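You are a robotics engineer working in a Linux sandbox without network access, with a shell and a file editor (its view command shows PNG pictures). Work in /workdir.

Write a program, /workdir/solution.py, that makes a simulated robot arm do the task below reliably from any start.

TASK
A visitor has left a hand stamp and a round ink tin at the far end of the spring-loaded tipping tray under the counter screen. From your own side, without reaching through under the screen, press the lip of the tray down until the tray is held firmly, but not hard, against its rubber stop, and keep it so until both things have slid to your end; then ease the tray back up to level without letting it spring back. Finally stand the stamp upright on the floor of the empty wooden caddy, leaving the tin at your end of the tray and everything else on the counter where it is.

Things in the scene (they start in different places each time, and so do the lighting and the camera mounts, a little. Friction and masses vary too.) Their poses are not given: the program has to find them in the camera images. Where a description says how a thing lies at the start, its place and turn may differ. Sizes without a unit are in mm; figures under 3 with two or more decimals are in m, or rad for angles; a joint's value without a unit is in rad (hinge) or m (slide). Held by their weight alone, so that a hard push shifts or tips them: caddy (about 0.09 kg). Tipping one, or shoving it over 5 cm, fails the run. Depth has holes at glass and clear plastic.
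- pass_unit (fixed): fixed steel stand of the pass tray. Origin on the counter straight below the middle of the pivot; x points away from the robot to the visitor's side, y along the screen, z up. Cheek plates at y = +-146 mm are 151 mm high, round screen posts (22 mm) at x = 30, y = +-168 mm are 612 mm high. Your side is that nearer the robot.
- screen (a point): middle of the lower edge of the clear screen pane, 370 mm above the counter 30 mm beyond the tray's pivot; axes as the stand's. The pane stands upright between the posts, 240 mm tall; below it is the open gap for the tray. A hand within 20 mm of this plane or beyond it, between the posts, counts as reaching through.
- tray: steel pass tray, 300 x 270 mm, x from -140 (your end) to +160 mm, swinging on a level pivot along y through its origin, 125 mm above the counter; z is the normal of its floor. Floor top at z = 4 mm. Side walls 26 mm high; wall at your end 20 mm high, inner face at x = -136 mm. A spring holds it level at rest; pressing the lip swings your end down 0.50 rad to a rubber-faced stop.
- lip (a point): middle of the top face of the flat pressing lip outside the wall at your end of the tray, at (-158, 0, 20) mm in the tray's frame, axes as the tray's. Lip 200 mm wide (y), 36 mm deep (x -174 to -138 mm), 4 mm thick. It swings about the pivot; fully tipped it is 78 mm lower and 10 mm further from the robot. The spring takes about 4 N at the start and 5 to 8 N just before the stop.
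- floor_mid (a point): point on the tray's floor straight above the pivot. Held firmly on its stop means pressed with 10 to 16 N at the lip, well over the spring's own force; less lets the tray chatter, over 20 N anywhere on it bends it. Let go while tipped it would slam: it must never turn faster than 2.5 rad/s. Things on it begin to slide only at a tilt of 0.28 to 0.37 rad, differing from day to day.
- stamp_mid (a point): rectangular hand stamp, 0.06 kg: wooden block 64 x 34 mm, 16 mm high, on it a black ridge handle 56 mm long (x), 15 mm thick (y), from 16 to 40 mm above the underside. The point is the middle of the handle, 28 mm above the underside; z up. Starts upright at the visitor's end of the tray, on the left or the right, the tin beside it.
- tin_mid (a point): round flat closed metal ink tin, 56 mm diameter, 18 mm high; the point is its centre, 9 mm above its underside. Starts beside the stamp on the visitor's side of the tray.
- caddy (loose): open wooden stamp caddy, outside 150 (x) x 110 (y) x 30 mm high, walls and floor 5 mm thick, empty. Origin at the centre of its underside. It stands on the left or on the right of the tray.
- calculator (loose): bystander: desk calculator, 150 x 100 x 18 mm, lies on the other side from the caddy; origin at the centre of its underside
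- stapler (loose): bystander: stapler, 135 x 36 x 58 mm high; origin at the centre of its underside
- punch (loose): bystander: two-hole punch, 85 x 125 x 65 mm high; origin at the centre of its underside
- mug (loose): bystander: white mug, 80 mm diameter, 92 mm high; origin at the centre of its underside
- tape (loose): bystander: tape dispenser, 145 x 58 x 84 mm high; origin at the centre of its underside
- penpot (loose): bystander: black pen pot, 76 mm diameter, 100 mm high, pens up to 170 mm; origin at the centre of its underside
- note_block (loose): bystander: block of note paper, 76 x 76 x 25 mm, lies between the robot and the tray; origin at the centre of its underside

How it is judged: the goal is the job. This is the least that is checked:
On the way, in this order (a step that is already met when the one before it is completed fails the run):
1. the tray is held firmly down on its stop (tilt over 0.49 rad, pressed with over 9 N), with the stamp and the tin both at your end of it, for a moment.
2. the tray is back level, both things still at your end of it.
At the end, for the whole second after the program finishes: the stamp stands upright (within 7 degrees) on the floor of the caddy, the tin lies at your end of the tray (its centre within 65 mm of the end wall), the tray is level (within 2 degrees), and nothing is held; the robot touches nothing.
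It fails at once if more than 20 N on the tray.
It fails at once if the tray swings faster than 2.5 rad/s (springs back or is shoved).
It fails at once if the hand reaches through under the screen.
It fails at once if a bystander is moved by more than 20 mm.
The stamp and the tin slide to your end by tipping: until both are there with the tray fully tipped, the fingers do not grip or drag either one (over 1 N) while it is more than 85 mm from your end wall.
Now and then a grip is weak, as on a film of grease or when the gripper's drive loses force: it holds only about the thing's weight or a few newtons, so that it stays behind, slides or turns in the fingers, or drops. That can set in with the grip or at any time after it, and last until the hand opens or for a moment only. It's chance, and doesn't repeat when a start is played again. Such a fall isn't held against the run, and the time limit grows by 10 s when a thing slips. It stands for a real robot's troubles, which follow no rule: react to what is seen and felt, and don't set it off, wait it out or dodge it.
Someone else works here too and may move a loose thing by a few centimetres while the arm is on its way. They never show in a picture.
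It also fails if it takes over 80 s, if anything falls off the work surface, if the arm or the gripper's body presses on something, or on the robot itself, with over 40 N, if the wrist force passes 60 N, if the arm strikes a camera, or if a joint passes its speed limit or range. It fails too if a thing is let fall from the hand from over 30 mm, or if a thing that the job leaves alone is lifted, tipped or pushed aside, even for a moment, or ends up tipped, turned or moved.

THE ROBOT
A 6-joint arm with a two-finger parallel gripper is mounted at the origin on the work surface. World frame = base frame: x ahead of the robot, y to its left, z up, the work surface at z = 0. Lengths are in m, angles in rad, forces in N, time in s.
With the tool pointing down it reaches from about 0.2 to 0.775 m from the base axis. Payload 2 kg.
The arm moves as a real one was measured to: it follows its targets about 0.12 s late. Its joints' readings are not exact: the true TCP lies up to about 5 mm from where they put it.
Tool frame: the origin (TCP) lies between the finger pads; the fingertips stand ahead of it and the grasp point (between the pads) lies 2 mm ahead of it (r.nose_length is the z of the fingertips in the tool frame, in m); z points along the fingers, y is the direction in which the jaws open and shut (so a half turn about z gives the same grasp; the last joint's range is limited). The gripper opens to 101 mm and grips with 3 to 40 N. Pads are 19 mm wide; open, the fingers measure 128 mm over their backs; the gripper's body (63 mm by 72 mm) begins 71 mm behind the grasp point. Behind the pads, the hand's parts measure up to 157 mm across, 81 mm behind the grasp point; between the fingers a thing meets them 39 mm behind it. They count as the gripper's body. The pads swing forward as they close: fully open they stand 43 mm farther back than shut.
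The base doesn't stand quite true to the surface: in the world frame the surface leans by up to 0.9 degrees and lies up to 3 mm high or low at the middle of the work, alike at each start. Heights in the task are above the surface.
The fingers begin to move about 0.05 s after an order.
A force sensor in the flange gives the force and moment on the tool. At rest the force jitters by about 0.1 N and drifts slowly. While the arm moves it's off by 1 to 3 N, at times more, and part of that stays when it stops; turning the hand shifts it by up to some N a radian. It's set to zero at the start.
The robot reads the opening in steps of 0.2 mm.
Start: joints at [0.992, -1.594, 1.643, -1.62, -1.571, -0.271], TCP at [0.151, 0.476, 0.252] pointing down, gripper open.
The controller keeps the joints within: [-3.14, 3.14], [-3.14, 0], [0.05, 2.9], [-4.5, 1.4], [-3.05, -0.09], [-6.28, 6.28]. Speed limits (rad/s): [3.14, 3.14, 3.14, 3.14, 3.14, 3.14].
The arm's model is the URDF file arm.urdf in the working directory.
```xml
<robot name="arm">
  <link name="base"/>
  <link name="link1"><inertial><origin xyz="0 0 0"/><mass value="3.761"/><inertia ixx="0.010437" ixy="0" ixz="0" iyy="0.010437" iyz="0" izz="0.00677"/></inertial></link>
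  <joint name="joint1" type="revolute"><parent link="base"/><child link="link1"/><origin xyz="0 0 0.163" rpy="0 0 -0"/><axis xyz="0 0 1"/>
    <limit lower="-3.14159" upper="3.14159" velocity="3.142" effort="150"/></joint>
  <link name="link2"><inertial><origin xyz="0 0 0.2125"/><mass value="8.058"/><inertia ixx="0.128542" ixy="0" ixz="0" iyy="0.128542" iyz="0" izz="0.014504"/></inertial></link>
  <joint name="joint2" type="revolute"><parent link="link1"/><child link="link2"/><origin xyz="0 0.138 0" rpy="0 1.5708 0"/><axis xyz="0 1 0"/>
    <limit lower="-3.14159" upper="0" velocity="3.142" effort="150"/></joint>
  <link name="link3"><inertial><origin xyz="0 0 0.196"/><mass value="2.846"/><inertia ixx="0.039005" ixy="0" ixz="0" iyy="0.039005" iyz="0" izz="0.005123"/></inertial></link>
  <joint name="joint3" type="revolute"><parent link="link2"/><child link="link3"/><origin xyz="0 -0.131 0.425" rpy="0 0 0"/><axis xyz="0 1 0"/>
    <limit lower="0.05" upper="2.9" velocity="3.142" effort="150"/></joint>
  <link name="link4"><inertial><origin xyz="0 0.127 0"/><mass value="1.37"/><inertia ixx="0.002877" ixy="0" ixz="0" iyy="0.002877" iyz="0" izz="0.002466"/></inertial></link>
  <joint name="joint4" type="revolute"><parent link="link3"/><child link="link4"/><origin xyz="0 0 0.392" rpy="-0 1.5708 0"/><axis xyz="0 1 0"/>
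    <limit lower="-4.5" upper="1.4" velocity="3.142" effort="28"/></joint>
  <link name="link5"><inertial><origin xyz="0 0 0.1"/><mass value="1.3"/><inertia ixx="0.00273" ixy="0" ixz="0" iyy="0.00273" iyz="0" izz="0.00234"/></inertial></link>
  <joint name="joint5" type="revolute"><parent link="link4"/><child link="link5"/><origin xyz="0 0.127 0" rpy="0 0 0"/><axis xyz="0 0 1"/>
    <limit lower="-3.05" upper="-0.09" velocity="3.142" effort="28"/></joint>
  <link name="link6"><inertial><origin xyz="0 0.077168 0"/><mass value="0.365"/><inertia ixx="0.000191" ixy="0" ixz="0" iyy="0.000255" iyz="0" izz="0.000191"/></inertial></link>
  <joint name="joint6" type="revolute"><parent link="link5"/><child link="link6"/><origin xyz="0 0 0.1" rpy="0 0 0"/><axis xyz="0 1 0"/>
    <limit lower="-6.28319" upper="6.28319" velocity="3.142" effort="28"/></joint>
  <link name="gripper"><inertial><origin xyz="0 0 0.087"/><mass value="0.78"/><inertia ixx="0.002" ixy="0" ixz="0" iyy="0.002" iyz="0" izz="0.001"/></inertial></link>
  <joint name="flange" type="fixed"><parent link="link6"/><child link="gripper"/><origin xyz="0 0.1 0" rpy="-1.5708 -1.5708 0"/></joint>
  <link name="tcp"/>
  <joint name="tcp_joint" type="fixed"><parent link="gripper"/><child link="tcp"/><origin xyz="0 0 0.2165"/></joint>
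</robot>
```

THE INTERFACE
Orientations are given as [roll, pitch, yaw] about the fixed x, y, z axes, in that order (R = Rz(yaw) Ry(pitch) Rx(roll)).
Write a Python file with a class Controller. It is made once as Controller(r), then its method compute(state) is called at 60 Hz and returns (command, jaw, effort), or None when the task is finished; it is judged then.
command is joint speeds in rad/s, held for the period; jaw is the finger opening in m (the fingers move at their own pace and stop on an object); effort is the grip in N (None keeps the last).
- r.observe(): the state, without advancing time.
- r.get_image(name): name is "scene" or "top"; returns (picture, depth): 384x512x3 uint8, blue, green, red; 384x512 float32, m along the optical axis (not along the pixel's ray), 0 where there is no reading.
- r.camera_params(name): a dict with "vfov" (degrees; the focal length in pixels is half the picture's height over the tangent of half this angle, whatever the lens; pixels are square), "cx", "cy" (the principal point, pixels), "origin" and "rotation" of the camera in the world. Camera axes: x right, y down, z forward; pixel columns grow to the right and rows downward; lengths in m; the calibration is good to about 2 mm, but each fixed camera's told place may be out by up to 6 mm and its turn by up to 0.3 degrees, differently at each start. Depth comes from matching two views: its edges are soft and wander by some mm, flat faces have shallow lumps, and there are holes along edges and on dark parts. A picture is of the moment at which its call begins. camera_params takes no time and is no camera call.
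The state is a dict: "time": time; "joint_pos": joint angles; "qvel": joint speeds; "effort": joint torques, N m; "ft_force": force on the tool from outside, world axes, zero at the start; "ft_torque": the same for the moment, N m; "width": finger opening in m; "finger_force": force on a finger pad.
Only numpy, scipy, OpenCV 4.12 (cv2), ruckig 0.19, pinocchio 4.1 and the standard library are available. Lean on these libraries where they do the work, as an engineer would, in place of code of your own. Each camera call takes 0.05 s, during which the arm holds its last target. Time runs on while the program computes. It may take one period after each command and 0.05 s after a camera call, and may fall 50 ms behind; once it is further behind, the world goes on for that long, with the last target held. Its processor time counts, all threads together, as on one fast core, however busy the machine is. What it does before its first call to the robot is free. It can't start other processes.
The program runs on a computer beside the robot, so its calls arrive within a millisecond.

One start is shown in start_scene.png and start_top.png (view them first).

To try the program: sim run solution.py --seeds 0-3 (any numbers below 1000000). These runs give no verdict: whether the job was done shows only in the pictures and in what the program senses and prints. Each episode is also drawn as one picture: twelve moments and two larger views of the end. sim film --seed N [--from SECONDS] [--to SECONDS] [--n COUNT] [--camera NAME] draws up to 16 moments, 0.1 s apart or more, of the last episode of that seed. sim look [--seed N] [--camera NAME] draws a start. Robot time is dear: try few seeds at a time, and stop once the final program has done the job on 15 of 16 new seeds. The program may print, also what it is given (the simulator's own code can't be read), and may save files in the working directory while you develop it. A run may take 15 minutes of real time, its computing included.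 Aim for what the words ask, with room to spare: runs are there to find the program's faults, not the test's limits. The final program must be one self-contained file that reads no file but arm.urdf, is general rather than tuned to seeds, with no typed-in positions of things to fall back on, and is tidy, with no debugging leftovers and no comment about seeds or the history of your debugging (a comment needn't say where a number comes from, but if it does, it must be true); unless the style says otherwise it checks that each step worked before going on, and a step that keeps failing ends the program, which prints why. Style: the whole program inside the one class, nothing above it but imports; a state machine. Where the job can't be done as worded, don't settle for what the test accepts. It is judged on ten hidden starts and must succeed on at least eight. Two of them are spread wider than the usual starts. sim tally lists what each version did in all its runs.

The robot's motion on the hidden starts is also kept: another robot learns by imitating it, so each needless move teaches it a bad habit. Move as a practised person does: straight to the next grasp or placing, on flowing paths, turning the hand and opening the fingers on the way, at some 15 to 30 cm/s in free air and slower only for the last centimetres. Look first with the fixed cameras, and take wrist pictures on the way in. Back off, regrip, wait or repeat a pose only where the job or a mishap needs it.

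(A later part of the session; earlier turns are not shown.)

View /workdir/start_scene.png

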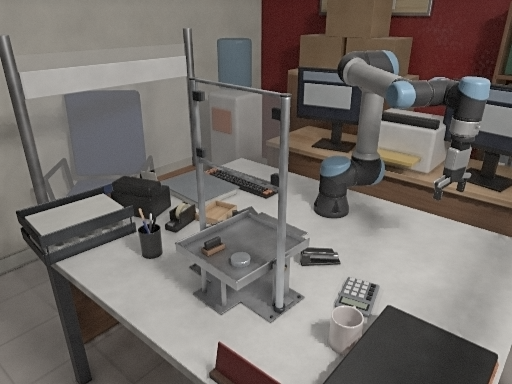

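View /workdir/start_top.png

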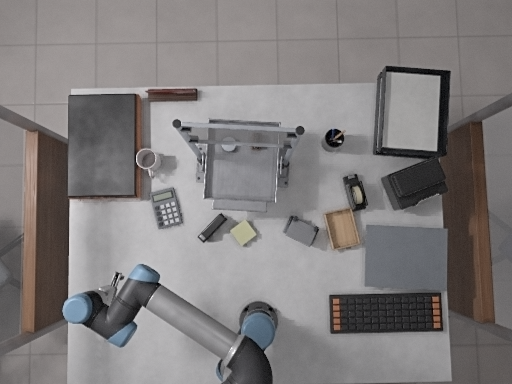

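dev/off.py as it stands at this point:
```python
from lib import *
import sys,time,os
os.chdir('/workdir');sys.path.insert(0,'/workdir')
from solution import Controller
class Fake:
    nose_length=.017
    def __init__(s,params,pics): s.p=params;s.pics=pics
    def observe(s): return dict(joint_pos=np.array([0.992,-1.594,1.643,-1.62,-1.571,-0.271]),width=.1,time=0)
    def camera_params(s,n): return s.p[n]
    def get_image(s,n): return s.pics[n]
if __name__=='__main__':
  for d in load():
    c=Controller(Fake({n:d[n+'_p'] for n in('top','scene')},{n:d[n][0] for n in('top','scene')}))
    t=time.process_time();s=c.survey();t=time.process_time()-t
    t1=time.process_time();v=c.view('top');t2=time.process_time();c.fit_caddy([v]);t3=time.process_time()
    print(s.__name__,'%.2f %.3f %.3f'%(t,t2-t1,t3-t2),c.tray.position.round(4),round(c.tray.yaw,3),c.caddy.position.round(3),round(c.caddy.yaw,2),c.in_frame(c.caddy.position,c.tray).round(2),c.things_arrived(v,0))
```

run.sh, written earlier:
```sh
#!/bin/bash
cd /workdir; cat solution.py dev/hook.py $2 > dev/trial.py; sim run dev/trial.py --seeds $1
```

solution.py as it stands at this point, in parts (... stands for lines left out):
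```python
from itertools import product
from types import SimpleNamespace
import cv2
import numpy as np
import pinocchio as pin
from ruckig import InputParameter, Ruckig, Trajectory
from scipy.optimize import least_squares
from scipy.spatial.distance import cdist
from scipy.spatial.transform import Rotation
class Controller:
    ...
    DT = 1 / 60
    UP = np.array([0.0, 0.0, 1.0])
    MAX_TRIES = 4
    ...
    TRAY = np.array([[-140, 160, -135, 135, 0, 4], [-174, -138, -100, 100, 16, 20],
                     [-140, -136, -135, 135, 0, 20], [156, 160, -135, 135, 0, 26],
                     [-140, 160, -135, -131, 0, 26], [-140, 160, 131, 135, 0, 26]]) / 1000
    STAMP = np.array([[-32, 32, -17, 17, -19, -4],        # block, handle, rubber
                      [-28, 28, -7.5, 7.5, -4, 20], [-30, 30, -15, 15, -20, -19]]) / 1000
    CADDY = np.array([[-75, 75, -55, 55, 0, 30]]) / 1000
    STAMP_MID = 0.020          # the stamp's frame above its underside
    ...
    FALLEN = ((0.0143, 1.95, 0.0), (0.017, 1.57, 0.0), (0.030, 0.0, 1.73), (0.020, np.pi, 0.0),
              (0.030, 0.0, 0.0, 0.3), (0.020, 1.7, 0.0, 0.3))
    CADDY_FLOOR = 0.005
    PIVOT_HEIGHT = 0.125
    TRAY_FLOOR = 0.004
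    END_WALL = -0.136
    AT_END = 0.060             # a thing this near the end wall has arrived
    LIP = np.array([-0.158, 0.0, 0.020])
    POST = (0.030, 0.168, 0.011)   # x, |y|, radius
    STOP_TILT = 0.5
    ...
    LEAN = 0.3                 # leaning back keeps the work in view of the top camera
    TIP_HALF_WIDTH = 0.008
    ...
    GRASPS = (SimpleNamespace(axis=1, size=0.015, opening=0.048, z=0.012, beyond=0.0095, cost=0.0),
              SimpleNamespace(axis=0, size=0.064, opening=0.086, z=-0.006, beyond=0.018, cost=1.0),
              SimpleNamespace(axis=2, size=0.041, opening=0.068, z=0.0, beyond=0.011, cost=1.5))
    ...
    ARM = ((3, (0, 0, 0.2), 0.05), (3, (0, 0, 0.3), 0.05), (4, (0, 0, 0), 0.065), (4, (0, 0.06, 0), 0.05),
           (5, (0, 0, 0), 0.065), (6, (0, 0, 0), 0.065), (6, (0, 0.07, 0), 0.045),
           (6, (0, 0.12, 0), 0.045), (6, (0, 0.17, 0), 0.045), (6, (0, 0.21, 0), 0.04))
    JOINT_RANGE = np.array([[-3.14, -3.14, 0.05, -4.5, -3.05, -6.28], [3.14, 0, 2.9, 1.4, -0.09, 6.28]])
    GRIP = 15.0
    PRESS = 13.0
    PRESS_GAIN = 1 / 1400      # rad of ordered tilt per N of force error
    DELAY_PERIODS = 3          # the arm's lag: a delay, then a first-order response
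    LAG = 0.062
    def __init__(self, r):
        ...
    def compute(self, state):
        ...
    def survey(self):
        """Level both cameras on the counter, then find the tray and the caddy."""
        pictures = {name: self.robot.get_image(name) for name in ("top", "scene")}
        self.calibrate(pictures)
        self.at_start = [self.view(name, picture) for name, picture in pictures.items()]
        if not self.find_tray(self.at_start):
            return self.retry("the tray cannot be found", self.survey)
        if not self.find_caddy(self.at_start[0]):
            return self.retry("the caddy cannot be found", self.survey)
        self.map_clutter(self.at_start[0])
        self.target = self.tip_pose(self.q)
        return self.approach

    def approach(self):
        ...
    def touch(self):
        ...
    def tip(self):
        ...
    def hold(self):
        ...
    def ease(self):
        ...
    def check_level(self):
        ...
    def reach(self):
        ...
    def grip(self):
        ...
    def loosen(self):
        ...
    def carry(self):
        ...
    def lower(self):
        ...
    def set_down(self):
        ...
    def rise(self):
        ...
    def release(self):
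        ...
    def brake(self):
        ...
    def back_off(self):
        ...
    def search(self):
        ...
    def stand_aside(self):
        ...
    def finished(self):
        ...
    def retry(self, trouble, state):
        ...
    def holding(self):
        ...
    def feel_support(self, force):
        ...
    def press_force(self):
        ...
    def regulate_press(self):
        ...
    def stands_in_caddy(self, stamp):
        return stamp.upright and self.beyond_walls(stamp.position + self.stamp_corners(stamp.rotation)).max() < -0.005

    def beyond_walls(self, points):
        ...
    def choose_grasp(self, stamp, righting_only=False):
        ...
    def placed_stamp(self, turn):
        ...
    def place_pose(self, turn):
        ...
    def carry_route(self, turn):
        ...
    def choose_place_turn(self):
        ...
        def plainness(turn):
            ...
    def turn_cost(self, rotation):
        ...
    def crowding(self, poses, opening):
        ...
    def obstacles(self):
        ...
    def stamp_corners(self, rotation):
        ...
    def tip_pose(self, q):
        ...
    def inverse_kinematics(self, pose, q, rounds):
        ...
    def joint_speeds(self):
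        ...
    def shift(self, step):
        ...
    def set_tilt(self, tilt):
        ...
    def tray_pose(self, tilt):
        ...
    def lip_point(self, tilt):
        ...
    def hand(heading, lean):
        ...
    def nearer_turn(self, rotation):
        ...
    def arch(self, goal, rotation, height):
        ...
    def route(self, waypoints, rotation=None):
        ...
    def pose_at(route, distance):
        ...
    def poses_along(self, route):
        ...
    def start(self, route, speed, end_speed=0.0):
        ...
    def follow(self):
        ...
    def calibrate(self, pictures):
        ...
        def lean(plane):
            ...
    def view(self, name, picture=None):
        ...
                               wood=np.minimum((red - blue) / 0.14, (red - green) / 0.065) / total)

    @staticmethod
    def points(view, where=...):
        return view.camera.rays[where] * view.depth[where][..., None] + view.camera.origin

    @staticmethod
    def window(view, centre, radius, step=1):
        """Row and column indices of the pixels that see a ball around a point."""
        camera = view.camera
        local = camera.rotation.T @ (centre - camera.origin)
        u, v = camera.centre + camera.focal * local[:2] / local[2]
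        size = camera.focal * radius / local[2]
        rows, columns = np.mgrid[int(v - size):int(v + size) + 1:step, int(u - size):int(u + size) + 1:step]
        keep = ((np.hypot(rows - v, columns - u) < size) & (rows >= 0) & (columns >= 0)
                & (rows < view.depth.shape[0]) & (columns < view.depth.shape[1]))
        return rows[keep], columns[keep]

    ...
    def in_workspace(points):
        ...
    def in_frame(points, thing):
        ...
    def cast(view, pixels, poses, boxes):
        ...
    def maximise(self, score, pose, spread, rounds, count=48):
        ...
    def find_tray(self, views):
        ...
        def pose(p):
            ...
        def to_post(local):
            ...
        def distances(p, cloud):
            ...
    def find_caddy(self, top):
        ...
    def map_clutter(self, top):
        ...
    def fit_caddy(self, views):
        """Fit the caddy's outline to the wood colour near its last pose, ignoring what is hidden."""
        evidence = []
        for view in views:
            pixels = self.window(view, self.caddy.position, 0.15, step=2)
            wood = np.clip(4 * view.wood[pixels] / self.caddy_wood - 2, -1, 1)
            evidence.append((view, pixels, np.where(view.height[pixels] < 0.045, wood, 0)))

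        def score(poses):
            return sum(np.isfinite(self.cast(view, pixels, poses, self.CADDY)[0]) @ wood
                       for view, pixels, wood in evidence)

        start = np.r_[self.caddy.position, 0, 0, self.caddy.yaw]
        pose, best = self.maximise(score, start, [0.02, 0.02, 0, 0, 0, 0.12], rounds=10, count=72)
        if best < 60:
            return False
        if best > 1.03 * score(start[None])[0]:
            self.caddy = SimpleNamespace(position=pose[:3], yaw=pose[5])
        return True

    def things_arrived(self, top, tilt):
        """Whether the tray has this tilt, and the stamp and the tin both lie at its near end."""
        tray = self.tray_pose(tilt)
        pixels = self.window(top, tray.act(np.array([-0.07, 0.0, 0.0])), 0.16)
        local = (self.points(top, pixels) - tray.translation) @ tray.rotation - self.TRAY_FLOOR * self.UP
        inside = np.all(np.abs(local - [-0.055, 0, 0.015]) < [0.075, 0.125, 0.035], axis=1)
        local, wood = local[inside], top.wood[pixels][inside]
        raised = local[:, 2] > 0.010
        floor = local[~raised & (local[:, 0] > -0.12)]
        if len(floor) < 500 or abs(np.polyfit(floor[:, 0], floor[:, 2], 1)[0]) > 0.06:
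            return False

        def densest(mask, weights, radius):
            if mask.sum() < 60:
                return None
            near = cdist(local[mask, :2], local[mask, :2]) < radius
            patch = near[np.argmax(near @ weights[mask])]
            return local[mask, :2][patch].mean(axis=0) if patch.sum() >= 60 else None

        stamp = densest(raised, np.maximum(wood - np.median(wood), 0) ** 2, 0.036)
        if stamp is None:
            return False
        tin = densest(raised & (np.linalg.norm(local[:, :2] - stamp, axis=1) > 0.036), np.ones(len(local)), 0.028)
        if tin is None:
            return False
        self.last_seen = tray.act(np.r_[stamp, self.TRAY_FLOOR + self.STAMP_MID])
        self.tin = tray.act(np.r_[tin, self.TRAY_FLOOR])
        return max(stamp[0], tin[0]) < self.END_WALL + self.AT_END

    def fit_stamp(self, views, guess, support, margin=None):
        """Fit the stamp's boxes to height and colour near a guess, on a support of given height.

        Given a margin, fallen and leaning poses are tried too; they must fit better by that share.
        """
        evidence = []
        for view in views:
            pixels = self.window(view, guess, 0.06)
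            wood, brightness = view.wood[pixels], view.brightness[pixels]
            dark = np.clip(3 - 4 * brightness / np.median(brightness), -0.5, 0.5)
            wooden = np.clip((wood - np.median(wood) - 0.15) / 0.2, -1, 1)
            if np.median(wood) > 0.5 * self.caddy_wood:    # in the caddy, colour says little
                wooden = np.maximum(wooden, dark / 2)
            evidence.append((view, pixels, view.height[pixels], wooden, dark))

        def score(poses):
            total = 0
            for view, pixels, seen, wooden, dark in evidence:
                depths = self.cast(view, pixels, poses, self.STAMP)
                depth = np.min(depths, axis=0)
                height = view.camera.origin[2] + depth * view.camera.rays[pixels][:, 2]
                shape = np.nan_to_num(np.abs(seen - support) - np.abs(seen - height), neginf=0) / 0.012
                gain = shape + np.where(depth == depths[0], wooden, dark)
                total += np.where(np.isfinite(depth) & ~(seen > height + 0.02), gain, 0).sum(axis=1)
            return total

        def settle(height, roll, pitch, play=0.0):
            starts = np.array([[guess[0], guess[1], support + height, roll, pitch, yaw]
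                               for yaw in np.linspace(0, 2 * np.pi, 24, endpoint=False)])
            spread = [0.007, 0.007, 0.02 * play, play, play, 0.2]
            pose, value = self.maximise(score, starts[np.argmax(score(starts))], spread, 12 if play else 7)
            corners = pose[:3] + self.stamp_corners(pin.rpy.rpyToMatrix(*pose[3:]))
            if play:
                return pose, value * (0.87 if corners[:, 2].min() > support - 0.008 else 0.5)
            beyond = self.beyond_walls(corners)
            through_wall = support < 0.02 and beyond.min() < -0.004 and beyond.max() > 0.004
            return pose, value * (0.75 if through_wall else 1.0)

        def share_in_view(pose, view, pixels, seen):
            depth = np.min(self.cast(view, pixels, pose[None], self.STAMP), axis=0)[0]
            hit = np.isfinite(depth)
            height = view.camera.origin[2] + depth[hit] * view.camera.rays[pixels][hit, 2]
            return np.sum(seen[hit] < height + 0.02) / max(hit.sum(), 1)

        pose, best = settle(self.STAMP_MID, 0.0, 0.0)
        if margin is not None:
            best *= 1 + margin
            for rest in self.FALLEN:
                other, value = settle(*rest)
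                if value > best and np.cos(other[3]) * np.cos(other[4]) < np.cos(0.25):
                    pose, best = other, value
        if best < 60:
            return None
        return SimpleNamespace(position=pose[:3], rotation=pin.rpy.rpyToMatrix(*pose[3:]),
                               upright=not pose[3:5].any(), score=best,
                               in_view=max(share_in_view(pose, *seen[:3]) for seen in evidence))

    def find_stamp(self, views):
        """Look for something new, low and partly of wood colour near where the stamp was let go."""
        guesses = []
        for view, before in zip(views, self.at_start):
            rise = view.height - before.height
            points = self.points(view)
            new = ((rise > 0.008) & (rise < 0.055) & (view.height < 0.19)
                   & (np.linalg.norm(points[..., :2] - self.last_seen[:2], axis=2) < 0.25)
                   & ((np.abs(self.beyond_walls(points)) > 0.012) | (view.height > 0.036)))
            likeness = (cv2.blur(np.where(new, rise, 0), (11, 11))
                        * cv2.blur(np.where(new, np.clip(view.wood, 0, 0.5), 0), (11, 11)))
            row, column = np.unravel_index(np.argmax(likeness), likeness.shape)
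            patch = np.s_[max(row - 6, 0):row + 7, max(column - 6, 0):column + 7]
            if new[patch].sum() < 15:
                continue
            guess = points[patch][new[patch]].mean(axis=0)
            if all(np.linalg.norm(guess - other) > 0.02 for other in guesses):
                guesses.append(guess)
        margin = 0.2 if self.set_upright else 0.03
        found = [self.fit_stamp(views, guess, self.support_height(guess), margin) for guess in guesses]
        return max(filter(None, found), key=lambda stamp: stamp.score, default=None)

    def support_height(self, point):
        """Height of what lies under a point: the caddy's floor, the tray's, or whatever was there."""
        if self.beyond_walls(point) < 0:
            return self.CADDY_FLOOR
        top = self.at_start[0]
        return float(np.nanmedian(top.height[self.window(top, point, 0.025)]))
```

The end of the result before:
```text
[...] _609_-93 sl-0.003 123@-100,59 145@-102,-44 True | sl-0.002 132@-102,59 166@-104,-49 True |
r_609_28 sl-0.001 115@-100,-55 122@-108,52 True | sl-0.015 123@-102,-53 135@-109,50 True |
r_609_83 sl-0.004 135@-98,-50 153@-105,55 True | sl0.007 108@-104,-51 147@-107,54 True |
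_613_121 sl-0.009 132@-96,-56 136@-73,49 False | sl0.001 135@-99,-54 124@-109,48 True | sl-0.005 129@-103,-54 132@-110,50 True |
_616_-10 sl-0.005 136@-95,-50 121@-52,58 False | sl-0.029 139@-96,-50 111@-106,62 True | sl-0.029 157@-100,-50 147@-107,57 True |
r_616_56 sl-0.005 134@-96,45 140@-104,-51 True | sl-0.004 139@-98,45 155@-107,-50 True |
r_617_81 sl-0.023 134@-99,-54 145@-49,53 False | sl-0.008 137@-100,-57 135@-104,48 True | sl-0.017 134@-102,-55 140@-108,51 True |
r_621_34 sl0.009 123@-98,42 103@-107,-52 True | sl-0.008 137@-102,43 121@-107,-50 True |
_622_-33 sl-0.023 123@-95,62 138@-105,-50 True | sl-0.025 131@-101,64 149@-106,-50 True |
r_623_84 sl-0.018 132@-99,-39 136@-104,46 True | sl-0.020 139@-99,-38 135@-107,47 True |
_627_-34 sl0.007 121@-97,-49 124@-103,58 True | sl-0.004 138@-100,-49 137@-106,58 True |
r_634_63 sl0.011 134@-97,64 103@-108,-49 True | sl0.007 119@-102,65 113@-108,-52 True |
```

```bash
cd /workdir/dev; cat > t8.py <<'E'
from off import *
e=pickle.load(open('data/r_575_-92.pkl','rb'));P=e['pics']
c=Controller(Fake(e['params'],{p[2]:p[3] for p in P[:2]}));c.survey()
of=c.fit_stamp
def f(v,g,s,m):
    o=of(v,g,s,m);print('guess',g.round(3),s,o and (o.position.round(3),o.score));return o
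c.fit_stamp=f
for i,p in enumerate(P):
    if p[1] in('grip','lower') and p[2]=='top': c.fit_caddy([c.view('top',p[3])])
    if p[1]=='search' and p[2]=='top':
        l=min(e['log'],key=lambda l:abs(l[0]-p[0]));c.last_seen=l[3];V=[c.view(p[2],p[3]) for p in P[i:i+2]];c.fit_caddy(V);print(c.caddy);c.find_stamp(V)
E
python t8.py
```

```text
namespace(position=array([0.33920621, 0.38569039, 0.        ]), yaw=np.float64(0.13182665166278645))
guess [0.349 0.366 0.012] 0.005 None
guess [0.345 0.307 0.03 ] 0.006359219551086426 (array([0.333, 0.298, 0.018]), np.float64(346.4385646769239))
namespace(position=array([0.33920621, 0.38569039, 0.        ]), yaw=np.float64(0.13182665166278645))
guess [0.333 0.304 0.032] 0.006394803524017334 (array([0.336, 0.304, 0.021]), np.float64(277.51892270229126))
namespace(position=array([0.33408999, 0.38762071, 0.        ]), yaw=np.float64(0.13623223114730135))
guess [0.488 0.505 0.037] 0.0071152448654174805 (array([0.516, 0.504, 0.055]), np.float64(1993.6455547849093))
guess [0.346 0.385 0.03 ] 0.005 (array([0.333, 0.379, 0.019]), np.float64(428.07279370373766))
namespace(position=array([0.33408999, 0.38762071, 0.        ]), yaw=np.float64(0.13623223114730135))
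guess [0.333 0.393 0.029] 0.005 (array([0.329, 0.395, 0.025]), np.float64(605.3232841176408))
```

```bash
cd /workdir; python - <<'E'
s=open('/workdir/solution.py').read()
def rep(a,b):
    global s
    assert s.count(a)==1,(s.count(a),a); s=s.replace(a,b)
rep('''            evidence.append((view, pixels, view.height[pixels], wooden, dark))
''','''            seen, before = view.height[pixels], view.camera.first_heights[pixels]
            clutter = (before > support + 0.012) & (np.abs(seen - before) < 0.01)
            evidence.append((view, pixels, seen, wooden, dark, np.where(clutter, 0.0, np.inf)))
''')
rep("for view, pixels, seen, wooden, dark in evidence:","for view, pixels, seen, wooden, dark, most in evidence:")
rep("gain = shape + np.where(depth == depths[0], wooden, dark)","gain = np.minimum(shape + np.where(depth == depths[0], wooden, dark), most)")
rep("support - 0.008 else 0.5)","support - 0.008 else 0.0)")
rep(".max() < -0.005",".max() < -0.003")
rep('''        self.at_start = [self.view(name, picture) for name, picture in pictures.items()]
        if not self.find_tray(self.at_start):''','''        top, scene = (self.view(name, picture) for name, picture in pictures.items())
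        top.camera.first_heights, scene.camera.first_heights = top.height, scene.height
        if not self.find_tray([top, scene]):''')
rep("self.find_caddy(self.at_start[0])","self.find_caddy(top)")
rep("self.map_clutter(self.at_start[0])","self.map_clutter(top)")
rep('''        for view, before in zip(views, self.at_start):
            rise = view.height - before.height''','''        for view in views:
            rise = view.height - view.camera.first_heights''')
rep('''        top = self.at_start[0]
        return float(np.nanmedian(top.height[self.window(top, point, 0.025)]))''','''        top = self.cameras["top"]
        heights = top.first_heights[self.window(top, point, 0.025)]
        heights = heights[np.isfinite(heights)]
        return float(np.median(heights)) if len(heights) else 0.0''')
rep('''    def window(view, centre, radius, step=1):
        """Row and column indices of the pixels that see a ball around a point."""
        camera = view.camera
''','''    def window(camera, centre, radius, step=1):
        """Row and column indices of the pixels that see a ball around a point."""
''')
rep("(rows < view.depth.shape[0]) & (columns < view.depth.shape[1])","(rows < camera.rays.shape[0]) & (columns < camera.rays.shape[1])")
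rep("self.window(view, self.caddy","self.window(view.camera, self.caddy")
rep("self.window(view, guess","self.window(view.camera, guess")
rep("self.window(top, tray","self.window(top.camera, tray")
rep('''"""Height of what lies under a point: the caddy's floor, the tray's, or whatever was there."""''','''"""Height of what lies under a point: the caddy's floor, or whatever was first seen there."""''')
rep('''        heights = heights[np.isfinite(heights)]''','''        heights = heights[heights < 0.2]''')
open('/workdir/solution.py','w').write(s)
E
cd dev; python t8.py; OMP_NUM_THREADS=1 python t4.py | grep -v "^old\|^r_" | cut -c1-120; cd ..; mv data/r_* data/old/
F='drawn|approach|touch $|check_level|set_down|printed| hold $| tip |caddy True| grip $|lower $|brake|slips from'
dev/run.sh 22-25 dev/dropA.py | grep -v -E "$F"; dev/run.sh 26-27 dev/dropB.py | grep -v -E "$F"
```

```text
namespace(position=array([0.33920621, 0.38569039, 0.        ]), yaw=np.float64(0.13182665166278645))
guess [0.349 0.366 0.012] 0.005 None
guess [0.345 0.307 0.03 ] 0.006359219551086426 (array([0.337, 0.302, 0.023]), np.float64(284.3005546336246))
namespace(position=array([0.33920621, 0.38569039, 0.        ]), yaw=np.float64(0.13182665166278645))
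guess [0.333 0.304 0.032] 0.006394803524017334 (array([0.336, 0.303, 0.021]), np.float64(244.493107518325))
namespace(position=array([0.33408999, 0.38762071, 0.        ]), yaw=np.float64(0.13623223114730135))
guess [0.488 0.505 0.037] 0.0071152448654174805 (array([0.502, 0.5  , 0.037]), np.float64(179.14581591178523))
guess [0.346 0.385 0.03 ] 0.005 (array([0.334, 0.379, 0.019]), np.float64(369.12076471583634))
namespace(position=array([0.33408999, 0.38762071, 0.        ]), yaw=np.float64(0.13623223114730135))
guess [0.333 0.393 0.029] 0.005 (array([0.328, 0.395, 0.025]), np.float64(573.8528799887622))
      0.97 False False -316 -160 -331 -218 -178 -13(0.36) 0(1.74) 196 211 283 -20 40 287(0.55) 346(1.49) 0.37 (0, True, 
      0.99 False False 178 250 93 -327 -95 293(0.12) 403(2.20) 0.29 (0, True, 3.3, array([ 0.04, -0.72, -0.7 ]))
      1.0 False False 126 38 51 71 155 177(0.24) 218(2.65) 328 368 288 26 159 331(0.12) 381(2.02) 0.50 (0, True, 3.0, ar
      1.0 True True 558 397 259 9 186 576(0.02) 489(2.21) 0.24 
      1.0 False False 509 738 635 -16 233 534(0.16) 743(2.00) 0.28 (0, False, 7.3, array([ 0.18, -0.24, -0.96]))
      0.41 False False -99 -96 -118 -79 -383 50(0.70) 43(1.74) 284 369 322 28 193 267(0.17) 422(2.14) 0.57 (0, False, 12
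      0.99 False False 429 394 270 26 195 442(0.14) 493(2.20) 438 526 304 19 182 444(0.12) 464(2.20) 0.47 (0, True, 3.3,
      0.99 True True 606 475 368 -103 93 667(0.04) 577(2.15) 0.26 
      0.72 True False 534 370 361 76 239 563(0.14) 418(0.81) 0.25 (1, True, 0.0, array([ 0.29, -0.07, -0.96]))
      1.0 False False 589 901 738 147 465 614(0.19) 763(1.80) 0.26 (0, True, 5.0, array([-0.16, -0.7 , -0.7 ]))
      1.0 True True 255 239 194 28 91 263(0.20) 261(2.09) 237 178 162 4 96 238(0.45) 244(2.06) 0.34 
      0.3 False False 30 21 63 -16 40 128(1.06) 137(2.04) 153 168 167 -28 153 177(0.82) 185(1.71) 0.45 (2, False, 10.4, 
      1.0 True False 337 310 262 -133 138 358(0.06) 341(2.26) 344 317 260 -131 154 368(0.03) 350(2.17) 0.33 (1, True, 0.
      0.92 True True 531 432 309 53 207 558(0.01) 475(2.21) 0.26 
      0.56 True False 347 212 158 89 142 357(0.05) 250(2.19) 331 199 146 50 74 333(0.13) 232(2.21) 0.51 (1, True, 0.0, a
      0.26 False False 14 50 65 22 46 114(1.19) 114(1.27) 99 44 75 -16 107 120(0.52) 104(1.31) 0.44 (1, False, 6.4, arra
      0.49 True True 220 185 174 -55 109 228(0.06) 201(2.28) 0.20 
      0.96 True True 493 408 326 80 275 508(0.06) 439(2.11) 0.22 
      0.99 True True 644 525 392 -39 148 691(0.02) 579(2.22) 0.26 
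      0.99 False False 632 875 743 25 325 673(0.25) 877(2.00) 0.24 (0, False, 7.4, array([ 0.03, -0.29, -0.96]))
      0.99 False False 614 871 727 -22 302 646(0.35) 876(1.99) 0.23 (0, False, 7.1, array([-0.03,  0.29, -0.96]))
      0.95 False False 588 845 707 7 280 612(0.24) 851(1.96) 0.23 (0, False, 7.1, array([-0.02,  0.29, -0.96]))
      0.99 False False 574 830 673 10 267 623(0.24) 834(1.93) 0.21 (0, False, 7.1, array([-0.02,  0.29, -0.96]))
      0.93 False False 553 804 658 -14 231 594(0.22) 817(1.94) 0.21 (0, False, 7.2, array([-0.02,  0.29, -0.96]))
      1.0 True True 635 513 334 -56 174 655(0.02) 571(2.15) 0.25 
      0.97 True False 620 487 377 -16 158 646(0.04) 547(2.13) 597 467 356 -33 142 624(0.05) 521(2.11) 0.46 (1, True, 0.2
      0.95 True True 624 496 370 67 264 633(0.01) 545(2.16) 0.23 
      0.95 True True 381 377 309 39 241 395(0.13) 414(2.16) 0.19 
      0.97 True True 216 163 111 -9 53 249(0.07) 229(0.19) 0 0 0 0 0 0(0.20) 0(1.65) 0.30 
      0.97 True True 446 392 324 -38 189 504(0.10) 426(2.04) 0.19 
      0.99 True True 638 528 382 1 236 666(0.02) 585(2.25) 0.26 
      0.73 True False 561 392 368 89 251 572(0.14) 449(0.82) 0.27 (1, True, 0.0, array([ 0.29, -0.07, -0.96]))
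      1.0 False False 525 833 680 82 355 556(0.21) 719(1.76) 0.24 (0, True, 5.3, array([-0.16, -0.7 , -0.7 ]))
      0.99 False False 545 807 713 268 395 561(0.26) 673(1.76) 0.25 (0, True, 5.2, array([-0.15, -0.7 , -0.7 ]))
      0.98 False False 537 818 717 305 424 587(0.47) 829(1.99) 0.27 (0, True, 5.1, array([-0.16, -0.7 , -0.7 ]))
      0.97 True True 261 232 197 68 131 277(0.11) 263(2.20) 262 237 196 2 119 273(0.11) 256(2.19) 0.37 
      0.99 True True 528 481 353 -21 103 617(0.08) 556(2.29) 0.25 
      0.99 True True 639 525 374 32 240 675(0.07) 596(2.20) 0.25 
      0.97 True True 720 576 425 64 293 728(0.03) 640(2.27) 0.25 
      0.81 True True 213 176 127 -59 131 222(0.12) 209(2.25) 0 0 0 0 0 0(0.20) 0(1.65) 0.30 
seed 22: ran (18.76 s, 1.39 s of it while the program computed)
  peaks (forces smoothed over 0.04 s; joint_speed as a share of its limit): {'wrist_N': 13.07, 'joint_speed': 0.27}
    6.73 ease tilt 0.528 peak 13.1 hold 12.4..13.1 wrist 12.9
       stamp (array([0.543, 0.014, 0.149]), array([ 0.  , -0.  ,  0.17]), True, 393, 0.99) sup 0.129
    7.95 reach 1 True 0.0 [ 0.29  0.05 -0.96]
    9.42 carry w 14.3 ff 15.5[ 0.3  -0.01 -0.96]
       DROP at 0.11 [0.545 0.015 0.157]
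       stamp (array([0.542, 0.017, 0.15 ]), array([ 0.  ,  0.  , -2.95]), True, 349, 0.5) sup 0.130
       stamp (array([0.542, 0.018, 0.151]), array([ 0.  ,  0.  , -3.01]), True, 319, 0.49) sup 0.131
    10.2 s: the stamp cannot be seen clearly; trying again.
    10.20 stand_aside 
       stamp (array([0.542, 0.017, 0.151]), array([ 0.  , -0.  ,  0.23]), True, 456, 1.0) sup 0.131
    11.6 s: the stamp does not stand in the caddy; trying again.
    11.55 reach 1 True 0.1 [ 0.29  0.07 -0.96]
    13.23 carry w 14.3 ff 15.4[ 0.3  -0.01 -0.96]
       DROP at 0.77 [ 0.471 -0.311  0.193]
       stamp (array([ 0.447, -0.353,  0.025]), array([ 3.14, -0.  ,  0.35]), False, 191, 0.31) sup 0.005
       stamp (array([ 0.45 , -0.358,  0.025]), array([ 0.  , -0.  ,  0.31]), True, 201, 0.28) sup 0.005
    15.5 s: the stamp cannot be seen clearly; trying again.
    15.47 stand_aside 
       stamp (array([ 0.45 , -0.358,  0.025]), array([ 0. , -0. ,  0.3]), True, 372, 0.99) sup 0.005
       stamp (array([ 0.45 , -0.367,  0.019]), array([ 1.95, -0.  ,  0.25]), False, 301, 0.99) sup 0.005
    Done: the stamp stands in the caddy.
    16.88 finished 
    key 647_-41
seed 23: ran (20.52 s, 1.24 s of it while the program computed)
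  peaks (forces smoothed over 0.04 s; joint_speed as a share of its limit): {'wrist_N': 13.21, 'joint_speed': 0.58}; upsets: ['caddy was moved 27 mm at 4.0 s']
    6.64 ease tilt 0.522 peak 13.3 hold 12.6..13.3 wrist 12.7
       stamp (array([ 0.5  , -0.118,  0.149]), array([ 0.  , -0.  ,  2.97]), True, 357, 0.99) sup 0.129
    7.86 reach 1 True 0.0 [ 0.29 -0.05 -0.96]
    9.31 carry w 14.5 ff 13.6[ 0.29  0.02 -0.96]
       DROP at 0.30 [ 0.497 -0.129  0.19 ]
       stamp (array([ 0.491, -0.158,  0.155]), array([ 0.19, -0.32,  2.61]), False, 834, 0.96) sup 0.129
    10.3 s: the stamp does not stand in the caddy; trying again.
    10.34 reach 1 True 0.5 [ 0.26 -0.13 -0.96]
    11.8 s: the stamp cannot be gripped; trying again.
    11.82 back_off 
       stamp (array([ 0.49 , -0.157,  0.148]), array([ 0.  , -0.  ,  2.98]), True, 620, 0.98) sup 0.128
    12.6 s: the stamp does not stand in the caddy; trying again.
    12.60 reach 1 True 0.1 [ 0.29 -0.05 -0.96]
    13.7 s: the hand meets something on the way to the stamp; trying again.
    13.72 back_off 
       stamp (array([ 0.491, -0.156,  0.148]), array([ 0.  , -0.  ,  2.96]), True, 686, 0.98) sup 0.128
    14.5 s: the stamp does not stand in the caddy; trying again.
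    14.51 reach 1 True 0.0 [ 0.29 -0.05 -0.96]
    15.9 s: the stamp cannot be gripped; trying again.
    15.89 back_off 
       stamp (array([ 0.498, -0.158,  0.148]), array([ 0.  , -0.  ,  3.02]), True, 721, 0.94) sup 0.128
    16.7 s: the stamp does not stand in the caddy; trying again.
    16.68 reach 1 True 0.0 [ 0.29 -0.04 -0.96]
    18.0 s: the stamp cannot be gripped; trying again.
    18.02 back_off 
       stamp (array([ 0.498, -0.162,  0.148]), array([ 0.  , -0.  ,  3.08]), True, 695, 0.93) sup 0.128
    Giving up: the stamp does not stand in the caddy.
    18.81 finished 
    key 605_-66
seed 24: ran (24.29 s, 1.49 s of it while the program computed)
  peaks (forces smoothed over 0.04 s; joint_speed as a share of its limit): {'wrist_N': 13.61, 'joint_speed': 0.63}; upsets: ['caddy was moved 35 mm at 10.0 s']
    6.63 ease tilt 0.521 peak 13.4 hold 12.7..13.2 wrist 13.3
       stamp (array([ 0.493, -0.092,  0.149]), array([ 0.  ,  0.  , -0.08]), True, 319, 0.99) sup 0.129
    7.83 reach 1 True 0.0 [ 0.29 -0.02 -0.96]
    9.27 carry w 14.3 ff 15.5[ 0.29  0.05 -0.96]
       DROP at 0.65 [ 0.438 -0.26   0.2  ]
       stamp (array([ 0.391, -0.299,  0.025]), array([ 0.,  0., -0.]), True, 85, 0.51) sup 0.005
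       stamp (array([ 0.383, -0.355,  0.019]), array([ 1.95,  0.  , -2.91]), False, 65, 0.11) sup 0.005
    10.9 s: the stamp cannot be seen clearly; trying again.
    10.92 stand_aside 
       stamp (array([ 0.392, -0.311,  0.025]), array([ 0.  , -0.  ,  2.48]), True, 227, 1.0) sup 0.005
       stamp None sup -0.005
    12.3 s: the stamp does not stand in the caddy; trying again.
    12.27 reach 1 True 0.2 [ 0.23 -0.18 -0.96]
    14.47 carry w 14.5 ff 13.6[ 0.29  0.06 -0.96]
       DROP at 0.55 [ 0.394 -0.314  0.174]
       stamp (array([ 0.364, -0.311,  0.025]), array([ 0.  , -0.  ,  0.72]), True, 151, 0.63) sup 0.005
       stamp None sup -0.005
    15.9 s: the stamp cannot be seen clearly; trying again.
    15.94 stand_aside 
       stamp (array([ 0.365, -0.311,  0.025]), array([ 0. , -0. ,  0.7]), True, 224, 1.0) sup 0.005
       stamp (array([ 0.363, -0.312,  0.025]), array([ 0. ,  0. , -2.8]), True, 171, 0.99) sup 0.005
    17.1 s: the stamp does not stand in the caddy; trying again.
    17.15 reach 1 True 0.2 [ 0.23  0.19 -0.96]
    19.46 carry w 16.0 ff 13.4[ 0.29  0.06 -0.96]
    21.62 release dz 0.4
    21.79 back_off 
       stamp (array([ 0.377, -0.318,  0.025]), array([ 0.  , -0.  ,  0.36]), True, 156, 0.64) sup 0.005
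       stamp None sup -0.005
    Done: the stamp stands in the caddy.
    22.57 finished 
    key 601_-52
seed 25: ran (25.57 s, 1.74 s of it while the program computed)
  peaks (forces smoothed over 0.04 s; joint_speed as a share of its limit): {'wrist_N': 13.02, 'joint_speed': 0.78}
    6.75 ease tilt 0.529 peak 13.0 hold 12.7..13.0 wrist 12.8
       stamp (array([0.498, 0.025, 0.149]), array([ 0.  , -0.  ,  0.15]), True, 299, 1.0) sup 0.129
    7.98 reach 1 True 0.1 [ 0.29  0.05 -0.96]
    9.43 carry w 14.3 ff 15.8[ 0.28  0.09 -0.96]
       DROP at 0.16 [0.501 0.025 0.168]
       stamp (array([0.494, 0.026, 0.146]), array([ 0.  , -0.  ,  2.95]), True, 446, 0.67) sup 0.126
       stamp (array([0.495, 0.026, 0.146]), array([ 0.  , -0.  ,  2.95]), True, 450, 0.66) sup 0.126
    10.3 s: the stamp cannot be seen clearly; trying again.
    10.32 stand_aside 
       stamp (array([0.494, 0.025, 0.146]), array([ 0.  , -0.  ,  2.99]), True, 534, 0.99) sup 0.126
    11.6 s: the stamp does not stand in the caddy; trying again.
    11.57 reach 1 True 0.0 [ 0.29 -0.05 -0.96]
    13.32 carry w 14.5 ff 15.3[ 0.28  0.08 -0.96]
       DROP at 0.56 [ 0.477 -0.176  0.208]
       stamp (array([ 0.468, -0.261,  0.013]), array([ 1.95,  0.  , -1.88]), False, 95, 0.44) sup -0.001
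       stamp None sup 0.130
    15.1 s: the stamp cannot be seen clearly; trying again.
    15.05 stand_aside 
       stamp (array([ 0.464, -0.258,  0.014]), array([ 1.57, -0.  ,  0.23]), False, 372, 1.0) sup -0.003
       stamp None sup 0.130
    16.3 s: the stamp does not stand in the caddy; trying again.
    16.33 reach 0 True 2.7 [-0.12  0.51 -0.85]
       caddy False [ 462. -336.] 0.28
    19.70 carry w 63.6 ff 13.9[ 0.18 -0.62 -0.76]
    22.85 release dz 2.5
    23.02 back_off 
       stamp (array([ 0.452, -0.321,  0.025]), array([ 0.  , -0.  ,  0.27]), True, 257, 0.99) sup 0.005
       stamp None sup 0.005
    Done: the stamp stands in the caddy.
    23.78 finished 
    key 595_-32
4 run
seed 26: ran (20.96 s, 0.81 s of it while the program computed)
  peaks (forces smoothed over 0.04 s; joint_speed as a share of its limit): {'wrist_N': 13.04, 'joint_speed': 0.64}
    7.24 ease tilt 0.522 peak 13.1 hold 12.4..13.1 wrist 13.1
       stamp (array([ 0.478, -0.009,  0.149]), array([ 0. , -0. ,  0.1]), True, 328, 0.99) sup 0.129
    8.46 reach 1 True 0.0 [ 0.29  0.03 -0.96]
    9.89 carry w 14.3 ff 15.5[ 0.29 -0.06 -0.96]
       DROP at 0.66 [0.392 0.237 0.211]
       stamp (array([0.365, 0.356, 0.025]), array([3.14, 0.  , 2.95]), False, 633, 0.93) sup 0.005
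       stamp (array([0.362, 0.357, 0.029]), array([ 1.03, -0.02,  2.99]), False, 705, 0.96) sup 0.005
    11.8 s: the stamp does not stand in the caddy; trying again.
    11.84 reach 0 True 1.6 [-0.04 -0.29 -0.96]
       caddy False [359. 323.] 2.92
    15.21 carry w 63.4 ff 16.5[ 0.14  0.63 -0.76]
    18.29 release dz 0.2
    18.46 back_off 
       stamp (array([0.351, 0.324, 0.025]), array([ 0. , -0. ,  2.9]), True, 736, 0.99) sup 0.005
    Done: the stamp stands in the caddy.
    19.23 finished 
    key 579_51
seed 27: ran (12.85 s, 0.57 s of it while the program computed)
  peaks (forces smoothed over 0.04 s; joint_speed as a share of its limit): {'wrist_N': 12.92, 'joint_speed': 0.47}; upsets: ['caddy was moved 32 mm at 10.0 s']
    6.20 ease tilt 0.498 peak 12.9 hold 12.0..12.9 wrist 13.2
       stamp (array([ 0.49 , -0.047,  0.149]), array([ 0.  , -0.  ,  0.02]), True, 319, 0.99) sup 0.129
    7.37 reach 1 True 0.0 [ 0.3   0.   -0.96]
    8.78 carry w 14.3 ff 15.7[ 0.3  -0.   -0.96]
       DROP at 0.71 [0.463 0.274 0.207]
       stamp (array([0.454, 0.371, 0.025]), array([ 0.  , -0.  ,  2.46]), True, 735, 0.97) sup 0.005
       stamp (array([0.454, 0.371, 0.025]), array([ 0.  ,  0.  , -0.64]), True, 730, 0.97) sup 0.005
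    Done: the stamp stands in the caddy.
    10.95 finished 
    key 598_-11
2 run
```

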